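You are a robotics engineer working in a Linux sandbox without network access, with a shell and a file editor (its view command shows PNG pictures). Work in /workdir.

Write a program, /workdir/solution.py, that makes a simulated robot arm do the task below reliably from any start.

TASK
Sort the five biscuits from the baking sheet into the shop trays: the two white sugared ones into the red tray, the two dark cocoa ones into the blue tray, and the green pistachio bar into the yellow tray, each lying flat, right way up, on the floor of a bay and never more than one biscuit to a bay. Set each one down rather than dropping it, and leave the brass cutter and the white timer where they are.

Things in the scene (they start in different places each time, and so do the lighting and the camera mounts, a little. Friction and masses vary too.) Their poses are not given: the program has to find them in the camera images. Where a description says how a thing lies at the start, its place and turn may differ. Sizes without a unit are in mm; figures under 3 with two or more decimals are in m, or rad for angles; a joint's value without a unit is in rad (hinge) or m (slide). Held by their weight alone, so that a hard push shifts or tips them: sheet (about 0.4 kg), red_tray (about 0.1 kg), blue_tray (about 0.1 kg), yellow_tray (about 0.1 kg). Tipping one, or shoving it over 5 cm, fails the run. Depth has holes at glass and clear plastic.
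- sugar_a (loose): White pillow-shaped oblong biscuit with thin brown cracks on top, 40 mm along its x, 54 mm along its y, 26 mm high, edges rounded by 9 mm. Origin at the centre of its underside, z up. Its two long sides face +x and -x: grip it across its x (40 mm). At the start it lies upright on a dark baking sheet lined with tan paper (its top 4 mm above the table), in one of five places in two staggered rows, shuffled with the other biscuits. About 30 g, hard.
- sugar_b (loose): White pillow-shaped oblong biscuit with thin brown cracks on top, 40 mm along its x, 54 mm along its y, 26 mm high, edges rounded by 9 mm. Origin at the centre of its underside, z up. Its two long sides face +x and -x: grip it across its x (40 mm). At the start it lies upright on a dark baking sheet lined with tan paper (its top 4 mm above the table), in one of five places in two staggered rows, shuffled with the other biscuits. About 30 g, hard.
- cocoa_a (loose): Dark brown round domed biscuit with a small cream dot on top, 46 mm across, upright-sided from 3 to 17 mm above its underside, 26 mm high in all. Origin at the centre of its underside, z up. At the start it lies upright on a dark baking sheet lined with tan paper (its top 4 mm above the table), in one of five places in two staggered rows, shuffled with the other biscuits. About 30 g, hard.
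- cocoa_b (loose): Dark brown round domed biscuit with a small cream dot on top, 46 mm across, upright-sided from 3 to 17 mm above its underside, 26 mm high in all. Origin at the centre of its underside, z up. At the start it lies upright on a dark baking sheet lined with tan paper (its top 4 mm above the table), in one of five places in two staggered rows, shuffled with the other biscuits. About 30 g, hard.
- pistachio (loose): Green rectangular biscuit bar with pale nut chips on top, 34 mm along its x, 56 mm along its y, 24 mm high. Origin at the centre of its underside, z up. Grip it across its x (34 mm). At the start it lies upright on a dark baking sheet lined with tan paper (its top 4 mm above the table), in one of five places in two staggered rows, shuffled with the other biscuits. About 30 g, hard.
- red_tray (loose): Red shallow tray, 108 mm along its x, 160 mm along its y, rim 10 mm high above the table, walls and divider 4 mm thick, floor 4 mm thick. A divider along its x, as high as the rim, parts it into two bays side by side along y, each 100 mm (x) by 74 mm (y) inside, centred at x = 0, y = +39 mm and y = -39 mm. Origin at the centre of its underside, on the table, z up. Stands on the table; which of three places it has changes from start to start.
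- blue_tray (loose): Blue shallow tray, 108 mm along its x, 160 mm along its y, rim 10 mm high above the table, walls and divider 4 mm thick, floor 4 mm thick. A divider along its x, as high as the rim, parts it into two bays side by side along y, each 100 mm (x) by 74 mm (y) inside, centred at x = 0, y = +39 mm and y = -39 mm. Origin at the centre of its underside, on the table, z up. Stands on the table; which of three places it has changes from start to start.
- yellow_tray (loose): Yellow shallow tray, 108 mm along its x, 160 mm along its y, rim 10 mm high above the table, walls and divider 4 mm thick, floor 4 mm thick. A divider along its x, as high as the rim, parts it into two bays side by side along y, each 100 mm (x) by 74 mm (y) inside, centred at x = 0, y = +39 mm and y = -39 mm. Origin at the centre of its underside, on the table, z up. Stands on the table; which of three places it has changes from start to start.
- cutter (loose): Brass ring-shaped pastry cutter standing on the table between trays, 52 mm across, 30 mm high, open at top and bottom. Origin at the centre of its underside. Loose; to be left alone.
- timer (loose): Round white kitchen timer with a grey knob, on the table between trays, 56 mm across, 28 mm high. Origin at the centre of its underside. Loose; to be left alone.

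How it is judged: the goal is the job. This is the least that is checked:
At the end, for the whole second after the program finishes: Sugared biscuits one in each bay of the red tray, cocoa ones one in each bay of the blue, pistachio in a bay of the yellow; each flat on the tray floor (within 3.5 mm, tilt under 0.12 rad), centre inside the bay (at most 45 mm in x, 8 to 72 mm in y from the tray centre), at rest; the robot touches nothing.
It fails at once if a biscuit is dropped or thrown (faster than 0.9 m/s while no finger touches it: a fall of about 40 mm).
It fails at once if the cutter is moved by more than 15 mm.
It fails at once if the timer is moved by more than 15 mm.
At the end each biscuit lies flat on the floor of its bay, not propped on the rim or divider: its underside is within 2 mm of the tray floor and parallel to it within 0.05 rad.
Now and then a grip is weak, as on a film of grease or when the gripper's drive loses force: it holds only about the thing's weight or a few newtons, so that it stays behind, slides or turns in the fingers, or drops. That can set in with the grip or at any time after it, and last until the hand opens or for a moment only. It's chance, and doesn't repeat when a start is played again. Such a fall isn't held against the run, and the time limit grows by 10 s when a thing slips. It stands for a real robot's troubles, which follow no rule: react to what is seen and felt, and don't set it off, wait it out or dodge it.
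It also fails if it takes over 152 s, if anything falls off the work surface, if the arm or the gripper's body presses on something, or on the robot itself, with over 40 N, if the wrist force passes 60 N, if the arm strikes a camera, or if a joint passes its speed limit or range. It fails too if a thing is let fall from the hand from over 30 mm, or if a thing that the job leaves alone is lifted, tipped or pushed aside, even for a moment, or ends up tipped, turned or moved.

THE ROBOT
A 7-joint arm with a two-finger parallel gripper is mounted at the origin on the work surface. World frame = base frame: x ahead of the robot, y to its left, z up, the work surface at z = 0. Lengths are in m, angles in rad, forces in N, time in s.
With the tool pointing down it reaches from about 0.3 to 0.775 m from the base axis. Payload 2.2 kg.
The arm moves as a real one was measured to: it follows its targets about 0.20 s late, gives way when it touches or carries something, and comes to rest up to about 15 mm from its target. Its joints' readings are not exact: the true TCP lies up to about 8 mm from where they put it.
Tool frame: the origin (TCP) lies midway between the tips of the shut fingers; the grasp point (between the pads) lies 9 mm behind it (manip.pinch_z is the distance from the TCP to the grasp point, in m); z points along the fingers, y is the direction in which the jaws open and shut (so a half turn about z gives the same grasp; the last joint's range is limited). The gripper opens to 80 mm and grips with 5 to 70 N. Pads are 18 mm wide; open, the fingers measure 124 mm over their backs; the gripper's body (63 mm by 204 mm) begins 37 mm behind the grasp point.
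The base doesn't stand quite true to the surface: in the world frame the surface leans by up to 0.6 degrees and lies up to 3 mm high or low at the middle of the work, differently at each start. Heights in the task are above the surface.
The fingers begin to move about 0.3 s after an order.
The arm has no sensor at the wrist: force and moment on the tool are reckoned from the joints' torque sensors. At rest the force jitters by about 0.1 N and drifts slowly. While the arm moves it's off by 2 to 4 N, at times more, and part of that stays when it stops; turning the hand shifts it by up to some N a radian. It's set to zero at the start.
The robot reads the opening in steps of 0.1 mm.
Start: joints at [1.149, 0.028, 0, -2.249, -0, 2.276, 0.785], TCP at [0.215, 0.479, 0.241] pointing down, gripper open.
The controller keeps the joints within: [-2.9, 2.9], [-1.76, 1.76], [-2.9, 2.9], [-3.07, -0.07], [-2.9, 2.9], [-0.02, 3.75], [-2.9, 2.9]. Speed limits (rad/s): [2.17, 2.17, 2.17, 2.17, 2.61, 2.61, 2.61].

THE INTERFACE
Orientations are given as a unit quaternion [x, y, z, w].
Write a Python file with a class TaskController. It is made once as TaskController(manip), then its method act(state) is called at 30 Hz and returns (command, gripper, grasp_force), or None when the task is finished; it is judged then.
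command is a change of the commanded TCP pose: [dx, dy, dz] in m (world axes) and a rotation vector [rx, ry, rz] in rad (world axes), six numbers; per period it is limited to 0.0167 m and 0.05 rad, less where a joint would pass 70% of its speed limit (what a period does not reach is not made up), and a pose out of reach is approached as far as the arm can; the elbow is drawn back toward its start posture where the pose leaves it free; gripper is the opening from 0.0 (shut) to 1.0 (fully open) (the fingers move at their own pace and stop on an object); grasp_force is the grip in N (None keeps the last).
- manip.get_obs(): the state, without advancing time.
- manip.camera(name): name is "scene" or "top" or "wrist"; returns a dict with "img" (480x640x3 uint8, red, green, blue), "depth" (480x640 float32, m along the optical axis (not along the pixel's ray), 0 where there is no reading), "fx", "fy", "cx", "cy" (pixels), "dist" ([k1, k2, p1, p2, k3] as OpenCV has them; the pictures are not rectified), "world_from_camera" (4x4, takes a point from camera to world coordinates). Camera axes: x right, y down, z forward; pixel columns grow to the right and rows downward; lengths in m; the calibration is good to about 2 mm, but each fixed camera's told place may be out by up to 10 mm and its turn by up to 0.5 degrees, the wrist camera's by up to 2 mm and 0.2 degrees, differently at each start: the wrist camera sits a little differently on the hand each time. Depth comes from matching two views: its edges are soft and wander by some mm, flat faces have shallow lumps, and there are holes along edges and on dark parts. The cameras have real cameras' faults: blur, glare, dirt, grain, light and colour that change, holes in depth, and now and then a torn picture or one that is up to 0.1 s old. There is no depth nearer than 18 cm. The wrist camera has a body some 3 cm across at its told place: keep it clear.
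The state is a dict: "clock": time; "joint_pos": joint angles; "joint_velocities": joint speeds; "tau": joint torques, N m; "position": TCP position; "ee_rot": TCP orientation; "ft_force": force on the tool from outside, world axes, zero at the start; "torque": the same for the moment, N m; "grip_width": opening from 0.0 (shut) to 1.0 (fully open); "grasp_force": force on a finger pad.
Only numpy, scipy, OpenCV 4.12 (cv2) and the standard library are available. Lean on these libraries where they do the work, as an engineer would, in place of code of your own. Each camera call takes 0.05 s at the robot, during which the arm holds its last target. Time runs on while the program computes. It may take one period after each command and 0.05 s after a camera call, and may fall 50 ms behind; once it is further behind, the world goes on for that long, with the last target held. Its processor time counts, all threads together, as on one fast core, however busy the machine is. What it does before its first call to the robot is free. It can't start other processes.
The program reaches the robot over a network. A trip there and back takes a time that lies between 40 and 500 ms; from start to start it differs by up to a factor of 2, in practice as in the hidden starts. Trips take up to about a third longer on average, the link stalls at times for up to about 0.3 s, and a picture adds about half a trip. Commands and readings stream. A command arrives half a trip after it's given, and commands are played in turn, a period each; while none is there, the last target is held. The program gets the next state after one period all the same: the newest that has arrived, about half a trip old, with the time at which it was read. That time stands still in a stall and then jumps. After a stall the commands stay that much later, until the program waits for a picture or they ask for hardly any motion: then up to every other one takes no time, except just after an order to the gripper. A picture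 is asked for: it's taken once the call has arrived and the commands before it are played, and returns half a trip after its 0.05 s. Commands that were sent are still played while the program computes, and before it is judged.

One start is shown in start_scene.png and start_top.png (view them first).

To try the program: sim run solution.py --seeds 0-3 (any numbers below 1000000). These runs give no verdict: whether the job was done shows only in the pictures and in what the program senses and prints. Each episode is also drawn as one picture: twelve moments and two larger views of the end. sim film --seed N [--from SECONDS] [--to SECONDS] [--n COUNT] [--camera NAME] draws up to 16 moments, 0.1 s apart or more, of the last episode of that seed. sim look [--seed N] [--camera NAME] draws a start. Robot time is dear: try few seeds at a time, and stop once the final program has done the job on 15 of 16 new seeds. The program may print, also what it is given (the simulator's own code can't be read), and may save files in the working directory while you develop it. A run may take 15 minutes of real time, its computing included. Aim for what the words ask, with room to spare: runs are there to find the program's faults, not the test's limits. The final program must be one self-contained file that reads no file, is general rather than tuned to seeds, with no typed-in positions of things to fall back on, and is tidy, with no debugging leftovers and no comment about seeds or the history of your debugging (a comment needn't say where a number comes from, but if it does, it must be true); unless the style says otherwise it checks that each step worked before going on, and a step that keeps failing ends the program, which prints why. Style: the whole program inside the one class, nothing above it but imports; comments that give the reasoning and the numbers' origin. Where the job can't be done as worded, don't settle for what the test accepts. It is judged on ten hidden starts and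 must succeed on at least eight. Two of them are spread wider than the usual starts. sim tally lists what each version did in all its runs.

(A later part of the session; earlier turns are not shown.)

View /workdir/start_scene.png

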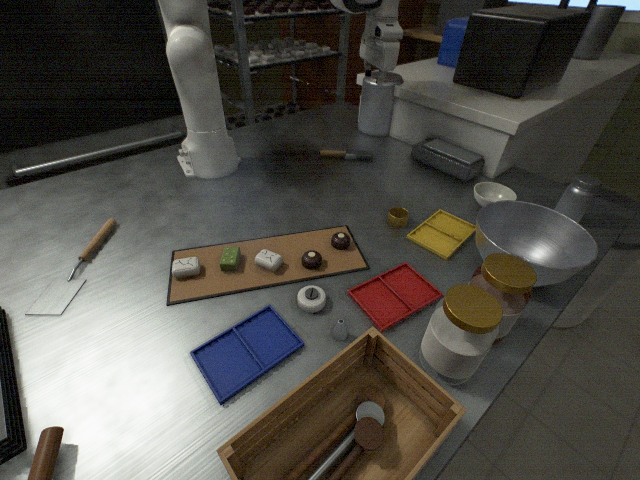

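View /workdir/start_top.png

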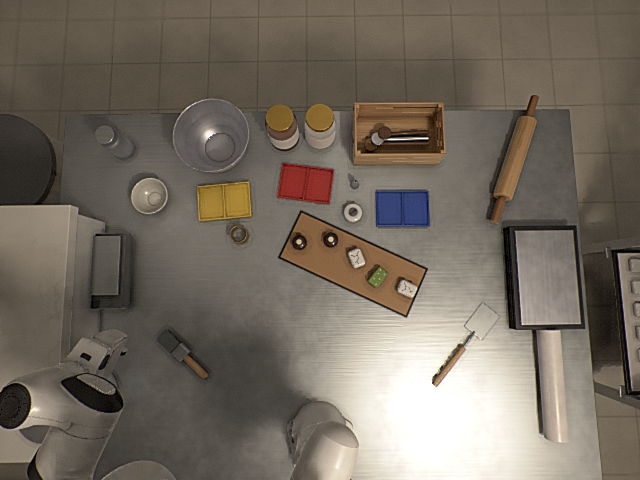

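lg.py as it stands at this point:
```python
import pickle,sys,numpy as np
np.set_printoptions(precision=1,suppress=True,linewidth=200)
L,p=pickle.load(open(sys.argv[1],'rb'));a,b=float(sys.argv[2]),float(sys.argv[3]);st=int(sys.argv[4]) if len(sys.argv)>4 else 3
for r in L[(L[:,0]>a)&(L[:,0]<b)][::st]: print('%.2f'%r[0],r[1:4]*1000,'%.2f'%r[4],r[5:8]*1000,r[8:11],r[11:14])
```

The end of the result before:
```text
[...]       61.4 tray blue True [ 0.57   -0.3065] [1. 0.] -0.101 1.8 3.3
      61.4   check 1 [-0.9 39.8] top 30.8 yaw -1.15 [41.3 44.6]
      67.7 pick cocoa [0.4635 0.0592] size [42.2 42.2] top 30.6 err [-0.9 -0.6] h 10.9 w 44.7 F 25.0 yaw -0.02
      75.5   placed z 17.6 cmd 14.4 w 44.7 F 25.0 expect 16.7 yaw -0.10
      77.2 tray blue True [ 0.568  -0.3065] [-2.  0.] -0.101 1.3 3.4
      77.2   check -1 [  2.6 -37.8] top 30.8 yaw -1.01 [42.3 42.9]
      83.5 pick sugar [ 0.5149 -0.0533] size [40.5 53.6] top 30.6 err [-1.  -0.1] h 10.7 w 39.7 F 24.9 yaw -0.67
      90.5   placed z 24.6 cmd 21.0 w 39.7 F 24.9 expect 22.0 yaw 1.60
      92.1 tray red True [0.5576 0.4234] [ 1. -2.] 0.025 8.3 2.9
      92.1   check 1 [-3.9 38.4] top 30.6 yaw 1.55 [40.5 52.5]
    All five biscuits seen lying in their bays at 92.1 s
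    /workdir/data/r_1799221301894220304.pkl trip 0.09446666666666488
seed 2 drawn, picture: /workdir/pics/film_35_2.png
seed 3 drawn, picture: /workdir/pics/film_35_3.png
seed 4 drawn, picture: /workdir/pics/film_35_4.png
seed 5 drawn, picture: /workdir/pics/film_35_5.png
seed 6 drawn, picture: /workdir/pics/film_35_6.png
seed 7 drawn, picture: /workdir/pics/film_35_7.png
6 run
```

```bash
cd /workdir; python3 lg.py data/r_1799221147496344918.pkl 45.3 52.3 5; echo; python3 lg.py data/r_1799221147496344918.pkl 75 78 2;echo;  python3 lg.py data/r_1799221289293805911.pkl 71.2 72.6 2; sim film --seed 2 --from 44.5 --to 52.5 --n 12 --camera wrist
```

View /workdir/pics/film_35_5.png

```text
45.33 [ 514.8 -181.4   15.7] 0.20 [ 510.3 -178.    16.7] [-2.4 -2.   0.8] [64.6  0.   0. ]
45.49 [ 514.8 -181.4   15.7] 0.20 [ 510.2 -178.    16.6] [-2.3 -1.9  0.7] [49.5  0.   0. ]
45.67 [ 514.3 -181.    16.4] 0.20 [ 510.2 -178.    16.6] [-2.2 -2.1  0.7] [44.7 25.   0. ]
45.83 [ 510.2 -178.    32.5] 0.20 [ 510.2 -178.    16.6] [-2.2 -2.   0.8] [44.7 25.   0. ]
46.00 [ 510.2 -178.    51.6] 0.20 [ 510.4 -177.8   16.7] [-2.1 -2.3 -0.1] [44.7 25.   0. ]
46.17 [ 510.2 -178.    69.7] 0.20 [ 514.  -178.2   23.3] [-2.  -2.1 -1.3] [44.7 25.   0. ]
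46.33 [ 512.8 -176.    70.7] 0.24 [ 518.2 -179.1   40.4] [-1.1 -1.9 -2.3] [44.7 25.   0. ]
46.50 [ 528.2 -164.    70.7] 0.44 [ 519.9 -179.2   59.4] [ 0.4 -1.4  0.2] [45.5  2.2  0. ]
46.67 [ 546.2 -150.    70.7] 0.67 [ 521.2 -175.1   66.5] [-1.5 -2.1 -1.5] [43.4 25.   0. ]
46.83 [ 564.1 -136.    70.7] 0.90 [ 527.8 -160.2   68. ] [-1.3 -2.8 -0.7] [43.4 25.   0. ]
47.00 [ 582.1 -122.1   70.7] 1.13 [ 542.4 -143.4   71.9] [ 0.1 -3.3 -0.5] [43.4 25.   0. ]
47.17 [ 600.  -108.1   70.7] 1.37 [ 559.4 -128.8   73.6] [-2.7 -2.5 -2.4] [43.4 25.   0. ]
47.33 [618.  -94.1  70.7] 1.60 [ 576.5 -115.3   73.4] [-0.1 -2.9  0.3] [43.4 25.   0. ]
47.50 [635.9 -80.1  70.7] 1.83 [ 593.9 -101.6   73. ] [-1.4 -1.4 -0.1] [43.4 25.   0. ]
47.67 [653.9 -66.1  70.7] 2.07 [611.4 -87.8  73. ] [-0.2 -0.4 -0.9] [43.4 25.   0. ]
47.83 [671.9 -52.1  70.7] 2.30 [628.7 -74.3  73.2] [-0.3  0.  -0.2] [43.4 25.   0. ]
48.00 [689.8 -38.1  70.7] 2.53 [646.  -61.6  73.5] [ 1.3  0.6 -0.9] [43.4 25.   0. ]
48.17 [707.8 -24.1  70.7] 2.77 [663.3 -48.9  73.6] [-0.  -0.2 -0.4] [43.4 25.   0. ]
48.33 [724.6 -11.   70.7] 2.99 [680.7 -35.   73.7] [-0.1  0.7 -0.6] [43.4 25.   0. ]
48.50 [729.3  -7.3  70.7] 3.05 [698.2 -20.7  73.8] [-1.5  0.4  0.8] [43.4 25.   0. ]
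48.67 [729.3  -7.3  55.2] 3.05 [713.9  -8.4  73.2] [-1.9  1.1 -1.4] [43.4 25.   0. ]
48.83 [729.3  -7.3  39.7] 3.05 [721.8  -3.7  70. ] [-1.5  2.6  0.2] [43.4 25.   0. ]
49.00 [729.3  -7.3  39.7] 3.05 [721.3  -6.9  56.5] [-2.   3.4  0.6] [43.4 25.   0. ]
49.16 [729.3  -7.3  39.7] 3.05 [719.7  -8.3  40.7] [-0.7  2.9 -2. ] [43.4 25.   0. ]
49.33 [729.3  -7.3  39.7] 3.05 [720.6  -8.   36.1] [-1.9  2.7 -1.5] [43.4 25.   0. ]
49.50 [729.3  -7.3  39.7] 3.05 [722.7  -7.5  37.3] [-1.5  1.9 -2.3] [43.4 25.   0. ]
49.67 [729.8  -7.3  40. ] 3.05 [723.3  -7.4  37.1] [-1.6  2.3 -2. ] [43.4 25.   0. ]
49.83 [735.3  -7.2  42.4] 3.05 [723.6  -7.4  36.4] [-1.5  2.7 -2. ] [43.4 25.   0. ]
49.99 [735.3  -7.2  42.4] 3.05 [725.1  -7.6  37.2] [-1.8  2.1 -1.9] [43.4 25.   0. ]
50.17 [735.3  -7.2  42.4] 3.05 [729.3  -7.6  40.9] [-1.8  2.3 -1.9] [43.4 25.   0. ]
50.33 [735.3  -7.2  41.4] 3.05 [730.2  -7.5  41.3] [-1.8  2.6 -1.7] [43.4 25.   0. ]
50.49 [735.1  -7.1  36.5] 3.05 [730.1  -7.5  40.8] [-1.7  2.7 -1.4] [43.4 25.   0. ]
50.66 [734.9  -7.1  31.6] 3.05 [729.7  -7.6  40. ] [-1.2  2.5 -1.3] [43.4 25.   0. ]
50.83 [734.7  -7.   26.6] 3.05 [728.3  -7.6  36.7] [-0.6  2.7 -1. ] [43.4 25.   0. ]
51.00 [734.5  -7.   21.7] 3.05 [727.   -7.5  31.9] [-1.   3.6  0.5] [43.4 25.   0. ]
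51.17 [734.5  -7.   19.7] 3.05 [726.5  -7.5  26.8] [-1.3  4.1  0.2] [43.4 25.   0. ]
51.33 [734.5  -7.   19.7] 3.05 [727.   -7.5  24.4] [-1.9  4.2  1.4] [43.4 25.   0. ]
51.50 [734.5  -7.   19.7] 3.05 [727.5  -7.5  24.4] [-1.8  3.9  1.9] [43.4 25.  58. ]
51.67 [734.5  -7.   19.7] 3.05 [727.6  -7.5  24.4] [-1.8  3.9  2. ] [43.4 25.  58. ]
51.83 [734.5  -7.   19.7] 3.05 [727.7  -7.5  24.2] [-1.3  4.1 -0.2] [45.5  0.  58. ]
52.00 [734.5  -7.   19.7] 3.05 [727.1  -7.4  21.4] [-0.8  4.1  0.2] [57.2  0.  58. ]
52.17 [733.7  -7.   20.3] 3.05 [726.9  -7.4  20.2] [-0.1  4.4  0.5] [58.  0. 58.]

75.03 [455.4 138.1  16.6] 0.67 [455.9 137.9  18.7] [-1.8 -0.2  2. ] [44.  0.  0.]
75.10 [455.4 138.1  16.6] 0.67 [455.9 137.9  18.7] [-1.8 -0.2  2.1] [36.6  0.   0. ]
75.17 [455.4 138.1  16.6] 0.67 [455.9 138.   18.7] [-2.  -0.2  2.5] [33.6 25.   0. ]
75.23 [455.5 138.1  17.6] 0.67 [455.9 138.   18.7] [-1.9 -0.2  2.3] [33.6 25.   0. ]
75.30 [455.9 138.   24.2] 0.67 [455.9 138.   18.7] [-2.  -0.2  2.3] [33.6 25.   0. ]
75.37 [455.9 138.   31.9] 0.67 [456.  138.   18.8] [-2.1 -0.3  2.4] [33.8  7.9  0. ]
75.43 [455.9 138.   39.5] 0.67 [456.  138.   18.8] [-1.9 -0.3  2.1] [33.8  2.7  0. ]
75.50 [455.9 138.   47.2] 0.67 [456.2 138.   18.8] [-2.3 -0.4  1.5] [33.8  2.6  0. ]
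75.57 [455.9 138.   54.8] 0.67 [457.  138.3  19.3] [-2.8 -0.2  1.3] [33.8  2.5  0. ]
75.63 [455.9 138.   62.4] 0.67 [458.5 138.8  20.9] [-2.9  0.   0.5] [33.8  2.5  0. ]
75.70 [455.9 138.   66.3] 0.67 [460.2 139.3  24.3] [-2.1 -1.1  0.3] [33.8  2.5  0. ]
75.77 [455.9 136.9  66.3] 0.66 [461.8 139.8  29.4] [-2.4 -1.6  0.6] [33.6  2.5  0. ]
75.83 [455.8 134.7  66.3] 0.66 [463.4 140.3  36.1] [-0.9 -2.   0.2] [24.5  0.  46. ]
75.90 [455.8 134.7  66.3] 0.66 [465.  140.9  43.9] [-0.7 -2.6  1. ] [11.2  0.  46. ]
75.97 [455.8 134.7  66.3] 0.66 [466.7 141.4  51.5] [-1.  -3.4  1.3] [ 2.8  0.  46. ]
76.03 [455.8 134.7  66.3] 0.66 [467.7 141.8  56.8] [-1.6 -3.2  1.7] [ 0.8  0.  46. ]
76.10 [455.8 134.7  66.3] 0.66 [468.  141.9  60.9] [-1.1 -2.7  1.3] [ 0.4  0.  46. ]
76.17 [455.8 134.7  66.3] 0.66 [467.5 141.7  62.3] [-0.8 -2.3  1.3] [ 0.4  0.  46. ]
76.23 [455.8 134.7  66.3] 0.66 [466.7 141.5  62.3] [-0.7 -2.1  1.1] [ 0.4  0.  46. ]
76.30 [455.8 134.7  66.3] 0.66 [465.8 141.2  61.8] [-0.8 -2.1  1.1] [ 3.2  0.  46. ]
76.37 [455.8 134.7  66.3] 0.66 [465.2 141.   61.4] [-0.7 -2.1  1.1] [ 8.8  0.  46. ]
76.43 [455.8 134.7  66.3] 0.66 [464.8 140.9  61.2] [-0.7 -2.   1.2] [15.3  0.  46. ]
76.49 [455.8 134.7  66.3] 0.66 [464.7 140.9  61.1] [-0.7 -2.   1.3] [21.  0. 46.]
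76.57 [455.8 134.7  66.3] 0.66 [464.7 140.9  61.1] [-0.6 -1.9  1.2] [28.4  0.  46. ]
76.63 [455.8 134.7  66.3] 0.66 [464.7 140.9  61.1] [-0.6 -2.   1.2] [35.  0. 46.]
76.70 [455.8 134.7  66.3] 0.66 [464.7 140.9  61.1] [-0.6 -1.9  1.2] [41.6  0.  46. ]
76.77 [455.8 134.7  66.3] 0.66 [464.7 140.9  61.1] [-0.6 -2.   1.2] [45.  0. 46.]
76.83 [455.8 134.7  66.3] 0.66 [464.7 140.9  61.1] [-0.7 -1.9  1.2] [45.7  0.  46. ]
76.90 [455.8 134.7  66.3] 0.66 [464.7 140.9  61.1] [-0.7 -1.9  1.1] [46.  0. 46.]
76.97 [458.  136.3  67.8] 0.66 [464.7 140.9  61.1] [-0.6 -1.9  1.2] [46.  0. 46.]
77.03 [462.5 139.4  70.8] 0.66 [464.7 140.9  61.1] [-0.6 -2.   1.2] [46.  0. 46.]
77.10 [464.7 140.9  72.3] 0.66 [464.7 140.9  61.1] [-0.7 -1.9  1.1] [46.  0. 46.]
77.17 [464.7 140.9  74. ] 0.66 [464.7 140.9  61.1] [-0.7 -1.9  1.2] [46.  0. 46.]
77.23 [464.7 140.9  81.8] 0.66 [464.8 140.9  61.2] [-0.8 -2.2  0.9] [46.  0. 46.]
77.30 [464.7 140.9  93.8] 0.66 [465.5 141.2  61.9] [-1.1 -2.3  0.6] [46.  0. 46.]
77.37 [464.7 140.9 106.1] 0.66 [467.1 141.6  63.3] [-1.6 -2.1  1. ] [46.  0. 46.]
77.43 [464.7 140.9 118.4] 0.66 [468.6 142.1  65. ] [-0.8 -1.3  0.4] [46.  0. 46.]
77.50 [464.7 140.9 130.4] 0.66 [469.7 142.5  68.1] [-0.9 -1.5  0.1] [46.  0. 46.]
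77.56 [464.7 140.9 138.3] 0.66 [470.7 142.8  72.9] [-0.2 -1.8 -0.9] [46.  0. 46.]
77.63 [464.7 140.9 140. ] 0.66 [472.1 143.3  82.5] [ 0.1 -1.8 -0.6] [46.  0. 46.]
77.70 [464.7 140.9 140.6] 0.66 [473.4 143.8  93.6] [ 0.  -1.5 -0.5] [46.  0. 46.]
77.77 [464.6 140.9 144.4] 0.66 [474.6 144.2 106.2] [ 0.3 -0.9 -0.3] [46.  0. 46.]
77.83 [464.4 140.8 154.3] 0.66 [475.3 144.5 118.6] [-0.6  0.1  0.3] [46.  0. 46.]
77.90 [464.1 140.7 170.4] 0.66 [475.7 144.7 128.6] [-0.8 -0.8  0.6] [46.  0. 46.]
77.97 [463.8 140.5 188.2] 0.66 [475.9 144.8 135.4] [-0.8 -1.  -0.8] [46.  0. 46.]

71.23 [544.8 -35.1  17.6] 0.02 [540.8 -35.3  19.3] [ 1.  -4.4  0.8] [70.1  0.   0. ]
71.30 [544.8 -35.1  17.6] 0.02 [540.9 -35.3  19.4] [ 1.  -4.3  0.8] [70.1  0.   0. ]
71.37 [544.8 -35.1  17.6] 0.02 [540.9 -35.3  19.4] [ 1.1 -4.4  0.9] [70.1  0.   0. ]
71.43 [544.8 -35.1  17.6] 0.02 [540.9 -35.3  19.4] [ 1.1 -4.3  0.9] [70.1  0.   0. ]
71.50 [544.8 -35.1  17.6] 0.02 [540.9 -35.3  19.4] [ 1.  -4.4  1. ] [70.1  0.   0. ]
71.57 [544.8 -35.1  17.6] 0.02 [540.9 -35.3  19.4] [ 1.1 -4.5  1. ] [69.9  0.  80. ]
71.63 [544.8 -35.1  17.6] 0.02 [540.9 -35.3  19.4] [ 1.2 -4.5  0.9] [66.  0. 80.]
71.70 [544.8 -35.1  17.6] 0.02 [540.9 -35.3  19.4] [ 1.1 -4.5  0.9] [60.  0. 80.]
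71.77 [544.8 -35.1  17.6] 0.02 [540.9 -35.2  19.4] [ 1.3 -4.6  0.9] [53.5  0.  80. ]
71.83 [544.8 -35.1  17.6] 0.02 [540.9 -35.2  19.4] [ 1.3 -4.6  0.9] [46.9  0.  80. ]
71.90 [544.8 -35.1  17.6] 0.02 [540.9 -35.2  19.4] [ 1.2 -4.6  0.8] [44.7 25.  80. ]
71.97 [544.8 -35.1  17.6] 0.02 [540.9 -35.2  19.4] [ 1.2 -4.7  1. ] [44.7 25.  80. ]
72.03 [544.8 -35.1  17.6] 0.02 [540.9 -35.2  19.4] [ 1.2 -4.7  1. ] [44.7 25.  80. ]
72.10 [544.8 -35.1  17.6] 0.02 [540.9 -35.2  19.4] [ 1.2 -4.6  0.9] [44.7 25.  80. ]
72.17 [544.8 -35.1  17.6] 0.02 [540.9 -35.2  19.4] [ 1.3 -4.6  1. ] [46.4  0.  57.4]
72.23 [544.8 -35.1  17.6] 0.02 [540.9 -35.2  19.4] [ 1.3 -4.6  0.9] [51.6  0.  57.4]
72.30 [544.8 -35.1  17.6] 0.02 [540.9 -35.2  19.3] [ 1.3 -4.6  0.9] [57.9  0.  57.4]
72.37 [544.8 -35.1  17.6] 0.02 [540.9 -35.1  19.3] [ 1.4 -4.6  0.8] [64.5  0.  57.4]
72.43 [544.8 -35.1  17.6] 0.02 [540.9 -35.1  19.3] [ 1.4 -4.6  0.7] [71.   0.  57.4]
72.50 [544.8 -35.1  17.6] 0.02 [540.9 -35.1  19.3] [ 1.5 -4.7  0.7] [77.1  0.  57.4]
72.57 [544.8 -35.1  17.6] 0.02 [540.9 -35.1  19.3] [ 1.5 -4.7  0.7] [79.3  0.  57.4]
picture: /workdir/pics/part_1_2.png
```

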